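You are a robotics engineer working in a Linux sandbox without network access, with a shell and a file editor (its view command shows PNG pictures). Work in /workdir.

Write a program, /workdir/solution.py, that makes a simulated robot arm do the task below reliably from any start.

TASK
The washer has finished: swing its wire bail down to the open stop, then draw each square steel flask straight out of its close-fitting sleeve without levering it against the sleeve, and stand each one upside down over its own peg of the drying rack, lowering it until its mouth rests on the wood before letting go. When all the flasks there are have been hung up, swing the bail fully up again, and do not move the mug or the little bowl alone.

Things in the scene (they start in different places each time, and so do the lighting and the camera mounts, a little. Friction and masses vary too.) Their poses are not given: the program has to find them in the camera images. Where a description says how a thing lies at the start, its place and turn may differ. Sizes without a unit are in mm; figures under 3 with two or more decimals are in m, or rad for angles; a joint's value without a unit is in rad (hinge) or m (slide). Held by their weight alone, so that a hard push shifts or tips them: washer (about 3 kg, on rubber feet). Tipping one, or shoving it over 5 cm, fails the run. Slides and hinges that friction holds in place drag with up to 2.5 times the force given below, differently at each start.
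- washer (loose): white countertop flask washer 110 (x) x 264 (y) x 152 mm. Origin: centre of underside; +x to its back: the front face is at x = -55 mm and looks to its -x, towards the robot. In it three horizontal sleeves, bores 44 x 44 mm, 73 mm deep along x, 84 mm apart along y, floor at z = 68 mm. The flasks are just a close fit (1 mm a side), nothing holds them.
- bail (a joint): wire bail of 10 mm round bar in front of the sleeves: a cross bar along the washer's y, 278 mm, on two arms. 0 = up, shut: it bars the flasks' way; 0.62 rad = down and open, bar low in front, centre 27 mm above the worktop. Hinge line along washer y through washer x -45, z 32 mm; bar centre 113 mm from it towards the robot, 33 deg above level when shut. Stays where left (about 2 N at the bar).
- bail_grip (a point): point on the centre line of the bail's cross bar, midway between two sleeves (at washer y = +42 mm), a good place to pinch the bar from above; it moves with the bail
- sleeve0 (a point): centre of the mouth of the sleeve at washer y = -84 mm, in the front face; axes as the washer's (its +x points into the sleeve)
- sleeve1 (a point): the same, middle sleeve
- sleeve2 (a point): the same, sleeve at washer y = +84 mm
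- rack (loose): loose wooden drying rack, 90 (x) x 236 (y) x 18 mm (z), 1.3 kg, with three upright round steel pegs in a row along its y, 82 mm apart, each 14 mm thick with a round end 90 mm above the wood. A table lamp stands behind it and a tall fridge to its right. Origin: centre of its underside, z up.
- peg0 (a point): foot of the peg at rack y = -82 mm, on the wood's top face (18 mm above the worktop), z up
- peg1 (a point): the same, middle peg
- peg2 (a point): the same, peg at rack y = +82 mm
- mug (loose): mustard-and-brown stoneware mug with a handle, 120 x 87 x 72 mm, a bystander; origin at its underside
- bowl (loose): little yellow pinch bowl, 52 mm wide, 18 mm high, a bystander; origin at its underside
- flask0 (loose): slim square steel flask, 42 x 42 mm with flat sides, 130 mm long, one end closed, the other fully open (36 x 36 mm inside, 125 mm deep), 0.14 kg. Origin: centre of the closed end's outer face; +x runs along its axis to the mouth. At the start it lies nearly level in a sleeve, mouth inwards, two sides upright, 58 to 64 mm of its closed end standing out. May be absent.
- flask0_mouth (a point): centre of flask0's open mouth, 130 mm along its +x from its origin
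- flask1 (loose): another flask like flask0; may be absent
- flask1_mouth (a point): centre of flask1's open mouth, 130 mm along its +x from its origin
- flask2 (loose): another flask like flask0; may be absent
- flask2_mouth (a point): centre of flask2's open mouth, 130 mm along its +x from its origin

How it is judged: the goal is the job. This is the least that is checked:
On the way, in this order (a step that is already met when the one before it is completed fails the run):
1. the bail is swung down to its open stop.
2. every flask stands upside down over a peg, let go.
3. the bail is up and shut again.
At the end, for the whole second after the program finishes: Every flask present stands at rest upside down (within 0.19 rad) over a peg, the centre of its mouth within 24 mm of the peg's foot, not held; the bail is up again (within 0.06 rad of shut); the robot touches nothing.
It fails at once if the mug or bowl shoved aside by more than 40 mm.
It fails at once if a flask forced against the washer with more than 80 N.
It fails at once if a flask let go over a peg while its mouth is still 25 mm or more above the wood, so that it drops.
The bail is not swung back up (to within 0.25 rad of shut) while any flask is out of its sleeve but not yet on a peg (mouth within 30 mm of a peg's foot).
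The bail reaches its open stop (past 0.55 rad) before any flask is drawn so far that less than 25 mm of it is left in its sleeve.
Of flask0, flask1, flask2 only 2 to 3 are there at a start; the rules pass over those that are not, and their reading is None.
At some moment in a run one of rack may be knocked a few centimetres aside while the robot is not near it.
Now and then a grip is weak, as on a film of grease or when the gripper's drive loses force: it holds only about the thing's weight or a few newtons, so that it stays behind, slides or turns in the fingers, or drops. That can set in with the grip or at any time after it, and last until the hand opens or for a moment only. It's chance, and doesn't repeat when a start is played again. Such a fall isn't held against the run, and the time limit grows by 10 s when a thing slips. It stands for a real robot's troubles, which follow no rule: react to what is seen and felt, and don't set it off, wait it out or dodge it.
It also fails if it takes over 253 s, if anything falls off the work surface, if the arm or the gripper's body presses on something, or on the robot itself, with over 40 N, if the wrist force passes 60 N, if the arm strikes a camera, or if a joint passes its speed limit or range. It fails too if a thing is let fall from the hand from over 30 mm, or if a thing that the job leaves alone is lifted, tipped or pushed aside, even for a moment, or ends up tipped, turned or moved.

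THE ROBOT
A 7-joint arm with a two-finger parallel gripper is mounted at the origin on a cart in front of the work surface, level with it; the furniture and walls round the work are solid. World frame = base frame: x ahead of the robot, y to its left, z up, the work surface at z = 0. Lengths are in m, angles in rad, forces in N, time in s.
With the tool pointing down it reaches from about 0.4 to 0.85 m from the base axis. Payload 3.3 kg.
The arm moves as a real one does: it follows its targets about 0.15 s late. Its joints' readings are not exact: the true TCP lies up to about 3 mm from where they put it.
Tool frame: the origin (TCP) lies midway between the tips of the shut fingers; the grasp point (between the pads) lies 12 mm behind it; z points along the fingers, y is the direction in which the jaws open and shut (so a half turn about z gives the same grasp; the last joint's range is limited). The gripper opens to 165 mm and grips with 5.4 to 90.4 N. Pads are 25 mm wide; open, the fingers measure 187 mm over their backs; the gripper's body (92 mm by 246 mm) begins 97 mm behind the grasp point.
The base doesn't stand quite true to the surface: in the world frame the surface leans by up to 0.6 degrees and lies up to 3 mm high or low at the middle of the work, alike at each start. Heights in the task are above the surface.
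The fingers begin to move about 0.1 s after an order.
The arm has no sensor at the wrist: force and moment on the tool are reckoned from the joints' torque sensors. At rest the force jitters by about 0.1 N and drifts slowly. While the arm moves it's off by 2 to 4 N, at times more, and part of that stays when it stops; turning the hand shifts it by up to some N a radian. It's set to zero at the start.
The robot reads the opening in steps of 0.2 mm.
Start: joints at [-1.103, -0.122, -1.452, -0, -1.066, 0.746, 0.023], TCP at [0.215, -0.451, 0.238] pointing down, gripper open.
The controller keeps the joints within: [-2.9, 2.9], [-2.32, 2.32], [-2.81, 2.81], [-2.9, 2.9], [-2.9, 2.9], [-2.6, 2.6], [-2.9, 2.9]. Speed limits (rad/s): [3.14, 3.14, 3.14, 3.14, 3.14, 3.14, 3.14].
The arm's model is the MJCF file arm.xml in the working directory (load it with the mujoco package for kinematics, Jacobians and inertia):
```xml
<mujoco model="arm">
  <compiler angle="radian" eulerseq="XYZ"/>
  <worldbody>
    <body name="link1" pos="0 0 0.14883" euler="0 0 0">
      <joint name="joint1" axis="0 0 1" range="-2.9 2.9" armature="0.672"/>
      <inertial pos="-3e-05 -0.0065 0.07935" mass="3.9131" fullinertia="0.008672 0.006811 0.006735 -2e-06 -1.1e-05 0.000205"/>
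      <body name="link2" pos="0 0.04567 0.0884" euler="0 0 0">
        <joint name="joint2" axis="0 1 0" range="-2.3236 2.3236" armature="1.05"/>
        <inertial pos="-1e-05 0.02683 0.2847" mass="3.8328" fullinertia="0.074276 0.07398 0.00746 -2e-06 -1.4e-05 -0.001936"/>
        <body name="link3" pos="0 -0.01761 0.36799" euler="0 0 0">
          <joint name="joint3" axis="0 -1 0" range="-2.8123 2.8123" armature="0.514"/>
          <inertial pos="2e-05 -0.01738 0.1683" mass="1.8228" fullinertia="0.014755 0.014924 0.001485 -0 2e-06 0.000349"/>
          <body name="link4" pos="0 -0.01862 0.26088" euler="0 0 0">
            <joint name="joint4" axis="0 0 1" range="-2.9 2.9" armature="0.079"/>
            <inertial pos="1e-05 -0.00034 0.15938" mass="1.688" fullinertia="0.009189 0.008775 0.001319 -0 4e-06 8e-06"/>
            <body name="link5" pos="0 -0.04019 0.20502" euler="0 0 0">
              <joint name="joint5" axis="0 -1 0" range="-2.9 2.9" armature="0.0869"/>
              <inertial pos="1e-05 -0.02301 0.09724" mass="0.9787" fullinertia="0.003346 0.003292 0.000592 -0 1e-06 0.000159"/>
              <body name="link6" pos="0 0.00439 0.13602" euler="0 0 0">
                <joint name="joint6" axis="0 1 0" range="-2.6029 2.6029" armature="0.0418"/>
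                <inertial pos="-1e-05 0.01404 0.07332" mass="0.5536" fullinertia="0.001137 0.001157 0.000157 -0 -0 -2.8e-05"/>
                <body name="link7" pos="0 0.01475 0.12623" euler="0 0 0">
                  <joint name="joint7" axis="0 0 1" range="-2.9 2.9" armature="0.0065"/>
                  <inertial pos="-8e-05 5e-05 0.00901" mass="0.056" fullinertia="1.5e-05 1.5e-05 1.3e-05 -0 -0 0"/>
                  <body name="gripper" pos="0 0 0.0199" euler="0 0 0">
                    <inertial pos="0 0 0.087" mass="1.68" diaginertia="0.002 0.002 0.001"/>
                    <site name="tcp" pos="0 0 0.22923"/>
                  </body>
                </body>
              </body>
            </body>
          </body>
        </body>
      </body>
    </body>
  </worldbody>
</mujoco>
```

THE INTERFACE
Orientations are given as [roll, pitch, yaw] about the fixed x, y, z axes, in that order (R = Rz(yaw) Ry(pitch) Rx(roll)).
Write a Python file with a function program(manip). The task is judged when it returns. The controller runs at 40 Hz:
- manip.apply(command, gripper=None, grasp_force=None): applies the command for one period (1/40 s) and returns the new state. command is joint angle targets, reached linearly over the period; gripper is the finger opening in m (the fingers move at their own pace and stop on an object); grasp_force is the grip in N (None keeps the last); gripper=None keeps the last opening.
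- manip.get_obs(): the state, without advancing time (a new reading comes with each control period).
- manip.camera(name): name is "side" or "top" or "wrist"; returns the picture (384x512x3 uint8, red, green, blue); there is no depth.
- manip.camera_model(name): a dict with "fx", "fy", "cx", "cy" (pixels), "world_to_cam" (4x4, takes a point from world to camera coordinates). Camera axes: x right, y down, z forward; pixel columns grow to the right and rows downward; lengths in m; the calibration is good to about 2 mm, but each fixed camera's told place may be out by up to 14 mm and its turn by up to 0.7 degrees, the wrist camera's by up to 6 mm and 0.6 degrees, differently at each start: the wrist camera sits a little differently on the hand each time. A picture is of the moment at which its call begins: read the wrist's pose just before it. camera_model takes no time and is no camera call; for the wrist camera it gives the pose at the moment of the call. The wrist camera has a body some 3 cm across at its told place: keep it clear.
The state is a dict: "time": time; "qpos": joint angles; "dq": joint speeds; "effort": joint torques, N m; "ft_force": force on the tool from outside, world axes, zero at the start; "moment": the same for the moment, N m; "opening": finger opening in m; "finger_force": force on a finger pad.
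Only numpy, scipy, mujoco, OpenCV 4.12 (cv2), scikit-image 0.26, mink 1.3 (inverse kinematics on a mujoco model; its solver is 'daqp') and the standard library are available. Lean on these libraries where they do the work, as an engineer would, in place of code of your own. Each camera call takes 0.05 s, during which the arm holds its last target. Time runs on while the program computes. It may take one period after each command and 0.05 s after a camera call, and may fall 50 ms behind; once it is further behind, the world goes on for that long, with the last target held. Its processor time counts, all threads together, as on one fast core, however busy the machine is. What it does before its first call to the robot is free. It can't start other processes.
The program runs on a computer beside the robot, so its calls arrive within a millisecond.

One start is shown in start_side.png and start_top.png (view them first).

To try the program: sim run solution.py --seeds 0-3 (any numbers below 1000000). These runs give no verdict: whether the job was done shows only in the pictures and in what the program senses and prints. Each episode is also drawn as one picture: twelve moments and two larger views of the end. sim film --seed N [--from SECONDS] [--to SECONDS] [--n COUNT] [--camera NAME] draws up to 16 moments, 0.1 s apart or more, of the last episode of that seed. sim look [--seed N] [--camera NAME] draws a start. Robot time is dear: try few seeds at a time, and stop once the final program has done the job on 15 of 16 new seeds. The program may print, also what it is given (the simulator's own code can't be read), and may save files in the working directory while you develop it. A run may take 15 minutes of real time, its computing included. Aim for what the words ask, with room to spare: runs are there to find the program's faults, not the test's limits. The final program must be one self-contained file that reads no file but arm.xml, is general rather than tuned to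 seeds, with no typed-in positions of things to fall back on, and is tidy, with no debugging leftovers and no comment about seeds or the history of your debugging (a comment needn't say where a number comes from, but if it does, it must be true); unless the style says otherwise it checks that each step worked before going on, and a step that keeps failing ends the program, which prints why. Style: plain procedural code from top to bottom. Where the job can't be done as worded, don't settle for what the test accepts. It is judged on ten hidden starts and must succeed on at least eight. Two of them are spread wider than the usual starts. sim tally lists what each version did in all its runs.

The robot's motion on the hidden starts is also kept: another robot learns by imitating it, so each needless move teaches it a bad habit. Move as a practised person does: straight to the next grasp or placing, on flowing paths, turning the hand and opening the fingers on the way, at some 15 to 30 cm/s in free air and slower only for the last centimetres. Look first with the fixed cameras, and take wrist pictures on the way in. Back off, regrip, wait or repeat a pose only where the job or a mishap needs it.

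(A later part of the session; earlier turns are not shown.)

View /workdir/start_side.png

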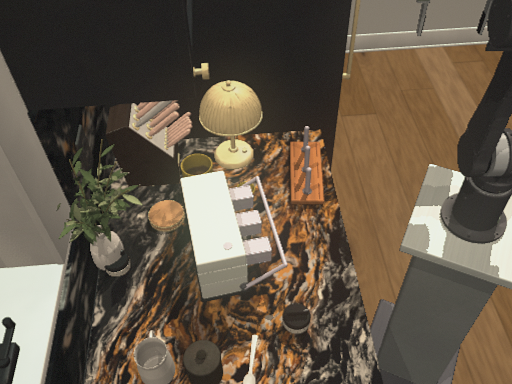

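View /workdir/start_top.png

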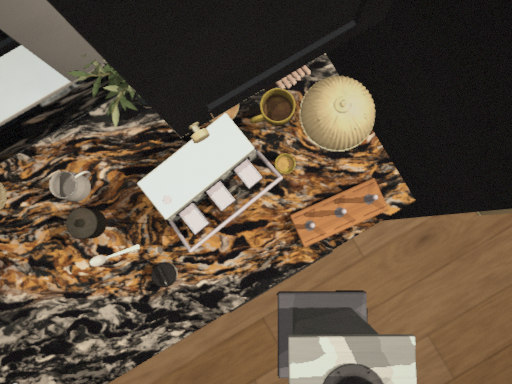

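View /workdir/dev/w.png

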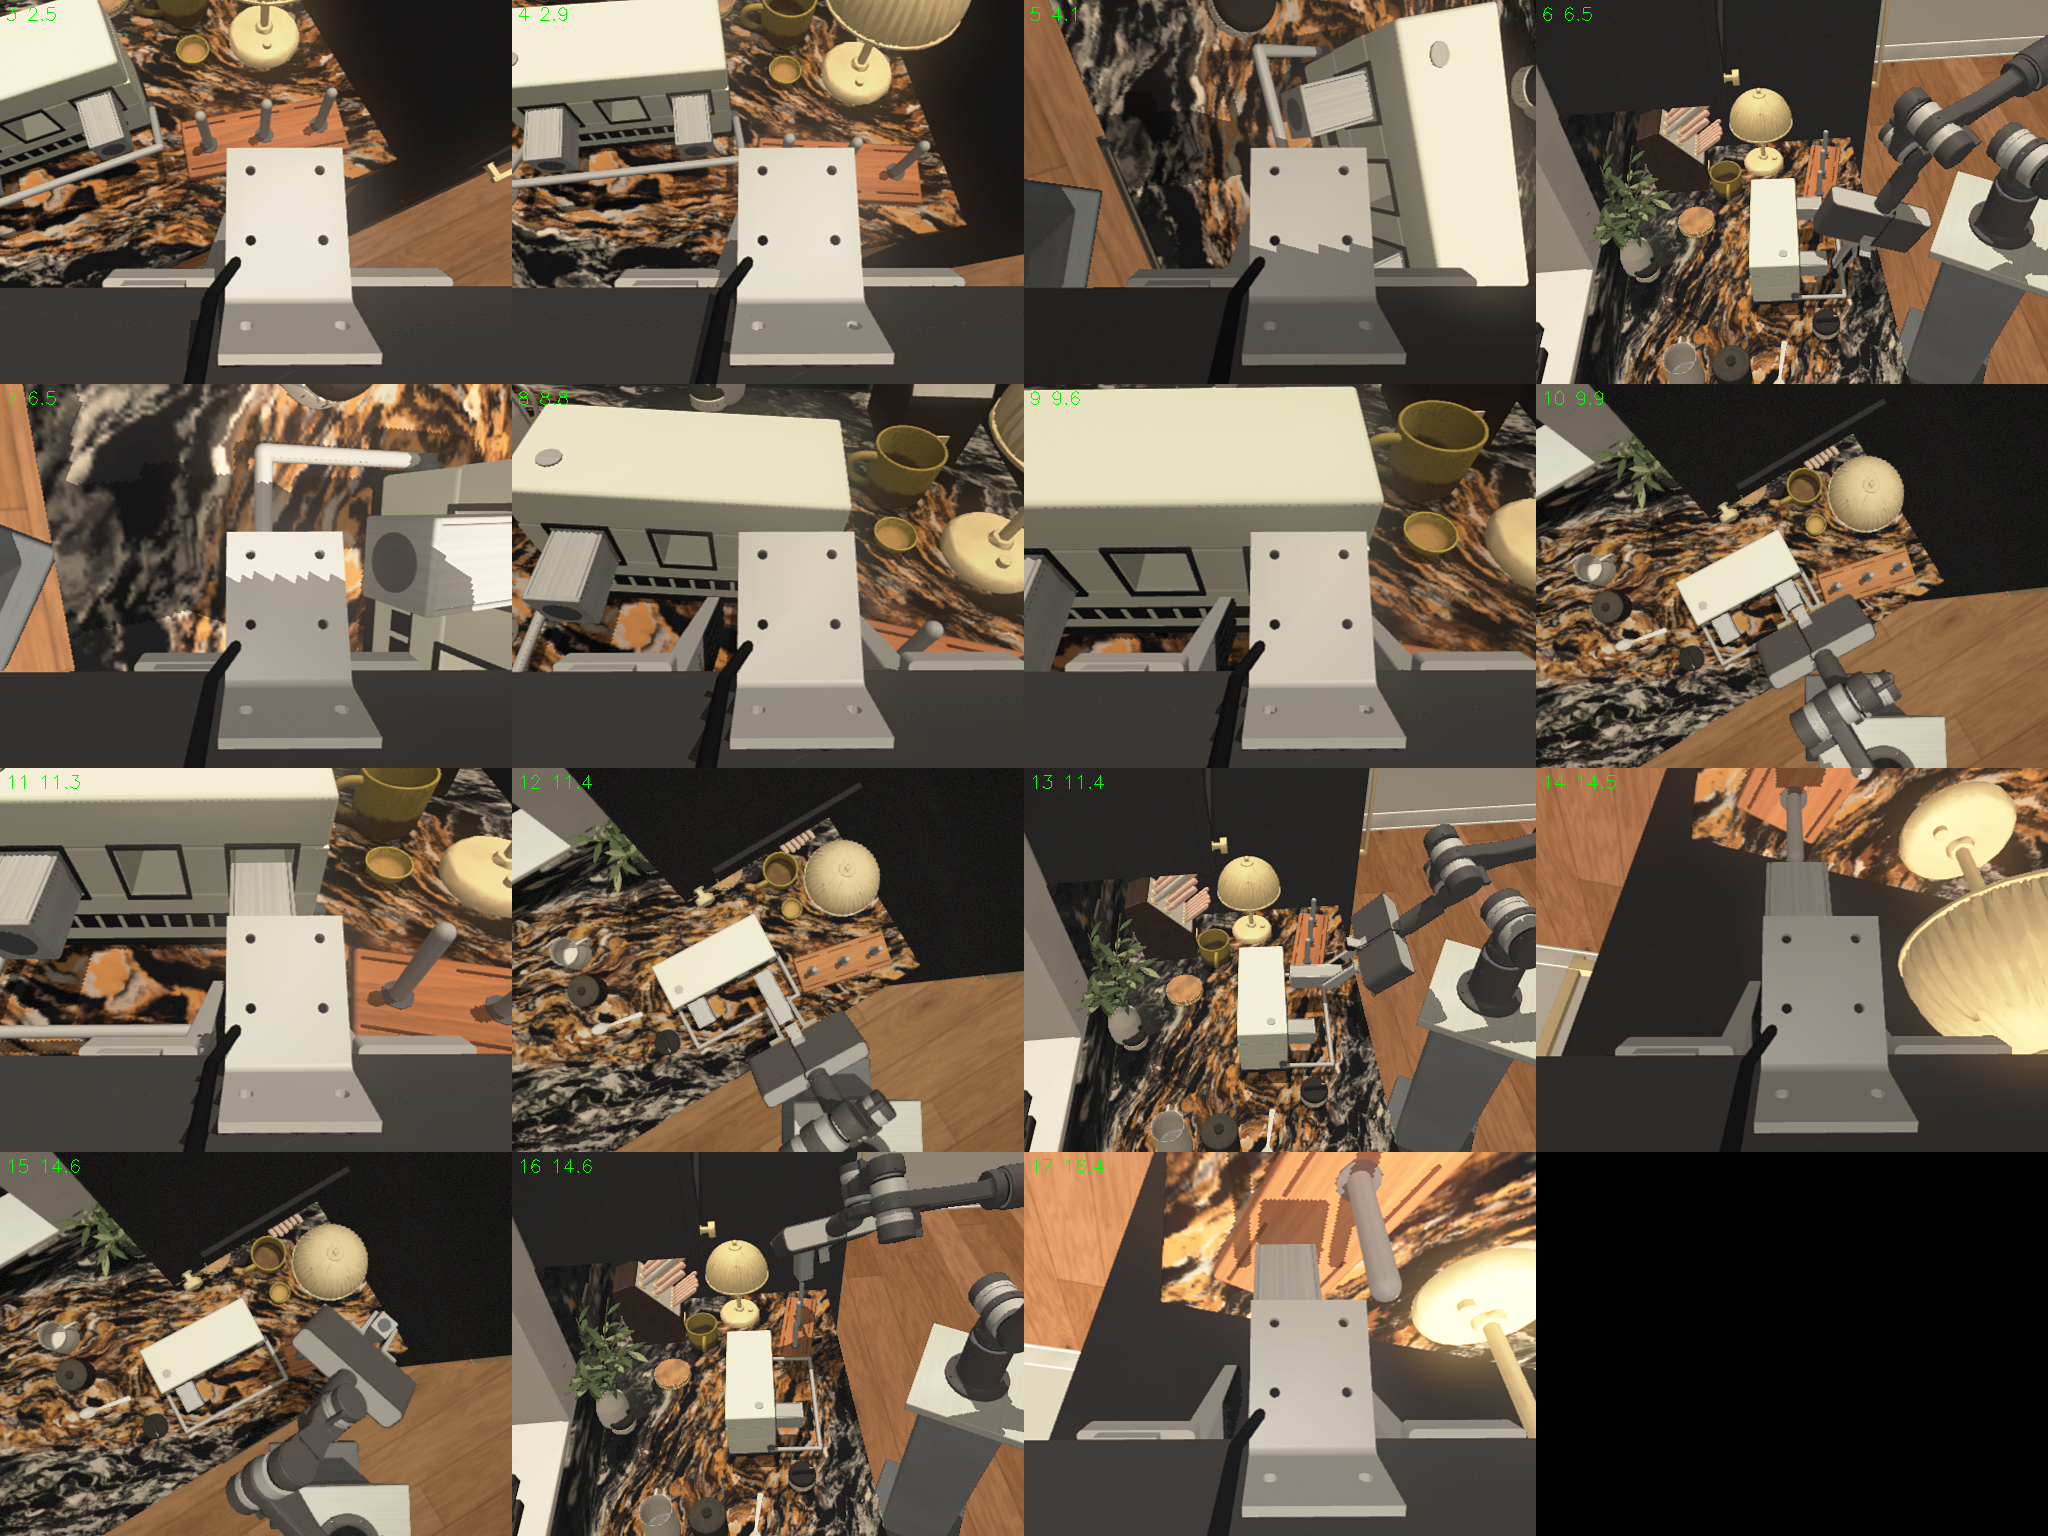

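```bash
cd /workdir; cat > dev/t9.py <<'E'
from show import *
ims=[]
for n in ('7085','2662'):
  log,pics=load(n)
  ws=[i for i,p in enumerate(pics) if p['cam']=='wrist']
  for i in (5,7,ws[-3],ws[-2]):
    s,v=restore(pics[i]);a=S.bail_angle(s,[v]);W=s.pose['washer'];S.loosen(s,'washer',[.002,.002,.003,.002,.02,.002]);s.support=0;ok=S.refine(s,v,'washer');d=np.linalg.inv(W)@s.pose['washer']
    print(n,i,round(a,3),ok,s.support,d[:3,3]*1000,np.degrees(cv2.Rodrigues(d[:3,:3])[0].ravel()),round(S.bail_angle(s,[v]),3))
    if i!=5: ims.append(draw(S,s,v,2,[(s.pose['washer'],lambda e:S.bail_outline(e,[.62 if i==7 else 0]),None)])[:500,350:])
sheet(ims,'dev/w.png')
E
python dev/t9.py; python dev/show.py 2662 t 19.6 21.8 4;  python dev/show.py 2662 t 30.3 32.2 4
```

View /workdir/dev/w.png

```text
7085 5 -0.01 True (np.float64(1.0), 22) [ 1.8573 -4.0814  2.0485] [-0.0557 -0.4869  0.0549] -0.01
7085 7 0.665 False 0 [ 0. -0.  0.] [0. 0. 0.] 0.665
7085 30 0.05 True (np.float64(1.0), 9) [ 0.7124 -0.3299 -0.457 ] [ 0.0065 -0.0443 -0.0162] 0.035
7085 31 0.02 True (np.float64(1.0), 15) [-0.1471 -0.6666 -0.5175] [ 0.0166 -0.2968 -0.0314] 0.005
2662 5 0.005 True (np.float64(1.0), 21) [ 0.9042 -0.6204  2.342 ] [ 0.0287 -0.6348 -0.0043] 0.005
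2662 7 0.665 False 0 [ 0.  0. -0.] [0. 0. 0.] 0.665
2662 30 0.02 True (np.float64(1.0), 9) [ 0.7516 -0.3058 -0.3057] [ 0.0057 -0.0128 -0.0148] 0.02
2662 31 0.005 True (np.float64(1.0), 12) [-0.0485 -0.373   0.1108] [ 0.0124 -0.3402 -0.022 ] 0.005
19.60 [454.1 330.5  83.8] err [-7.6 -0.7  4.3] [-2.  7. -2.] F [-2.6  2.5  2.6] M [0.17 1.09 0.15] op 63.9 ff 0.0
19.70 [454.8 331.   82.9] err [-4.  -0.3  2.3] [-1.  4. -1.] F [-2.3  0.8  1.2] M [0.11 1.03 0.19] op 63.9 ff 0.0
19.85 [454.6 330.4  83.2] err [-0.6  0.2  0.1] [-0.  2.  1.] F [-1.9  1.4  0.2] M [-0.01  1.05  0.11] op 63.9 ff 0.0
19.95 [454.5 330.2  83.2] err [0.5 0.2 0.3] [ 0. -0.  0.] F [ 0.1  1.9 -0.6] M [-0.07  1.08 -0.03] op 63.9 ff 0.0
20.05 [454.5 330.2  83.2] err [ 0.5 -0.4  0.4] [ 0. -1. -1.] F [-1.2  2.  -1.7] M [-0.22  1.02  0.04] op 53.2 ff 0.0
20.15 [454.5 330.2  83.2] err [ 0.4 -0.6  0.3] [-2. -1.  1.] F [-1.5  2.4 -1.3] M [-0.14  0.97  0.12] op 41.8 ff 44.9
20.30 [452.8 329.1  83.2] err [ 2.2 -0.5  0.3] [-1. -1.  0.] F [-1.4  2.2 -1.4] M [-0.21  0.94  0.05] op 41.8 ff 44.9
20.40 [448.5 326.3  83.2] err [ 6.1 -0.2  0.6] [-0.  0. -1.] F [ 0.1  1.7 -2.8] M [-0.15  1.33  0.01] op 41.8 ff 44.9
20.50 [442.1 322.3  83.1] err [ 9.7 -0.   0.5] [-0.  0. -1.] F [ 1.4  1.9 -1.1] M [-0.02  1.38 -0.12] op 41.8 ff 44.9
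20.60 [435.4 318.1  83. ] err [11.   0.1  0.3] [ 0.  1. -1.] F [ 1.1  1.7 -1. ] M [-0.01  1.4  -0.1 ] op 41.8 ff 44.9
20.70 [428.8 313.8  83. ] err [11.2  0.1  0.2] [ 1.  1. -1.] F [ 0.8  0.9 -0.9] M [ 0.03  1.4  -0.08] op 41.8 ff 44.9
20.80 [422.1 309.6  82.9] err [11.2  0.2  0.2] [ 1.  0. -1.] F [ 0.2  1.  -1.3] M [-0.04  1.38 -0.03] op 41.8 ff 44.9
20.90 [415.5 305.4  82.8] err [11.3  0.2  0.3] [ 1.  0. -1.] F [-0.4  2.1 -0.1] M [ 0.01  1.41 -0.06] op 41.8 ff 44.9
21.00 [408.8 301.1  82.7] err [11.4  0.4  0.4] [ 2. -1. -0.] F [ 1.4  2.7 -0.2] M [-0.    1.46 -0.18] op 41.8 ff 44.9
21.10 [402.2 296.9  82.7] err [11.5  0.5  0.6] [ 2. -1.  0.] F [ 2.2  2.4 -1.5] M [-0.13  1.44 -0.29] op 41.8 ff 44.9
21.20 [395.8 292.8  82.6] err [11.2  0.4  0.6] [ 1. -1.  0.] F [-1.8  1.7 -0.5] M [-0.03  1.34 -0.01] op 41.8 ff 44.9
21.30 [391.1 289.8  82.6] err [9.3 0.4 0.5] [ 1. -1.  0.] F [ 1.2  1.1 -3. ] M [-0.2   1.37 -0.23] op 41.8 ff 44.9
21.40 [386.9 287.2  82.5] err [7.9 0.5 0.4] [ 1. -1.  1.] F [ 0.2  1.6 -2.3] M [-0.09  1.38 -0.06] op 41.8 ff 44.9
21.50 [385.3 286.2  82.5] err [4.5 0.4 0.1] [0. 0. 1.] F [ 0.1  1.7 -0.4] M [ 0.03  1.42 -0.09] op 41.8 ff 44.9
21.75 [385.  286.   84.7] err [ 0.4  0.8 -2.2] [-2. -2.  3.] F [0.1 1.7 0.2] M [ 0.06  1.36 -0.03] op 41.8 ff 44.9
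30.30 [371.8 327.7  26.3] err [-1.   0.1  0.3] [-1.  2.  1.] F [-2.9  2.6  0.3] M [-0.03  0.59 -0.19] op 28.0 ff 0.0
30.40 [371.8 327.7  26.3] err [-0.5  0.1  0.2] [-0.  1.  1.] F [-3.2  2.6  0.6] M [-0.03  0.62 -0.2 ] op 17.3 ff 0.0
30.50 [371.8 327.7  26.3] err [-0.2  0.   0.2] [-0.  1.  1.] F [-4.3  2.5  1.4] M [-0.04  0.6  -0.11] op 9.4 ff 20.0
30.60 [371.7 327.6  30.2] err [-0.1  0.  -3.6] [-0.  1.  1.] F [-2.6  2.8 -2.5] M [-0.    0.61 -0.12] op 9.4 ff 20.0
30.70 [371.9 327.8  40.9] err [ -0.5  -0.  -12.2] [-1.  1.  1.] F [ 1.   2.8 -8.3] M [ 0.09  0.24 -0.05] op 9.4 ff 20.0
30.80 [373.2 328.7  52.5] err [ -2.1   0.  -17. ] [-2.  2.  2.] F [ 0.8  2.2 -9.7] M [ 0.09  0.44 -0.02] op 9.4 ff 20.0
30.90 [375.4 330.2  64. ] err [ -4.2   0.1 -18. ] [-2.  4.  2.] F [-1.3  2.1 -7. ] M [ 0.07  0.89 -0.05] op 9.4 ff 20.0
31.00 [378.5 332.2  74.5] err [ -6.1   0.2 -17.2] [-2.  5.  1.] F [-3.7  2.  -8. ] M [ 0.    1.07 -0.06] op 9.4 ff 20.0
31.10 [381.2 333.9  81.7] err [ -6.6   0.2 -13.6] [-2.  5.  1.] F [-5.2  1.8 -8.2] M [-0.05  1.37 -0.06] op 9.4 ff 20.0
31.20 [383.2 335.2  86.4] err [-6.2  0.3 -9.9] [-1.  6.  1.] F [-5.6  1.9 -6.8] M [0.18 1.76 0.06] op 9.4 ff 20.0
31.30 [384.9 336.3  89.9] err [-5.6  0.3 -7.2] [-0.  5.  0.] F [-5.5  3.5 -6.2] M [0.37 1.87 0.08] op 9.4 ff 20.0
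31.40 [386.5 337.3  92.9] err [-5.3  0.3 -5.6] [-0.  5.  0.] F [-6.4  5.9 -6.7] M [0.47 2.04 0.01] op 9.4 ff 20.0
31.50 [387.2 337.7  94.1] err [-4.3  0.3 -3.3] [0. 5. 0.] F [-7.4  3.6 -6.5] M [0.52 2.03 0.23] op 9.4 ff 20.0
31.60 [387.2 337.7  94.1] err [-3.3  0.3 -1.6] [ 0.  6. -0.] F [-8.4  5.2 -6.7] M [0.55 2.03 0.1 ] op 9.4 ff 20.0
31.70 [387.2 337.7  94.1] err [-3.1  0.3 -1.3] [-0.  7. -0.] F [-8.5  5.6 -6. ] M [0.57 2.14 0.09] op 9.4 ff 20.0
31.80 [387.2 337.7  94.1] err [-2.9  0.4 -0.8] [-0.  7. -0.] F [-8.2  5.6 -6. ] M [0.54 2.15 0.04] op 9.4 ff 20.0
32.00 [387.2 337.7  94.1] err [-2.3  0.4  0.1] [ 0.  6. -0.] F [-9.9  5.6 -6.1] M [ 0.41  2.14 -0.02] op 9.4 ff 20.0
32.10 [387.2 337.7  94.1] err [-1.7  0.4  0.6] [ 0.  4. -0.] F [-7.9  2.8 -4.7] M [ 0.06  1.25 -0.1 ] op 11.4 ff 1.6
32.20 [386.9 337.6  94.8] err [3.4 0.3 2.3] [ 2. -7. -1.] F [-3.2  2.8 -0.8] M [-0.03  0.44 -0.19] op 25.2 ff 0.0
```

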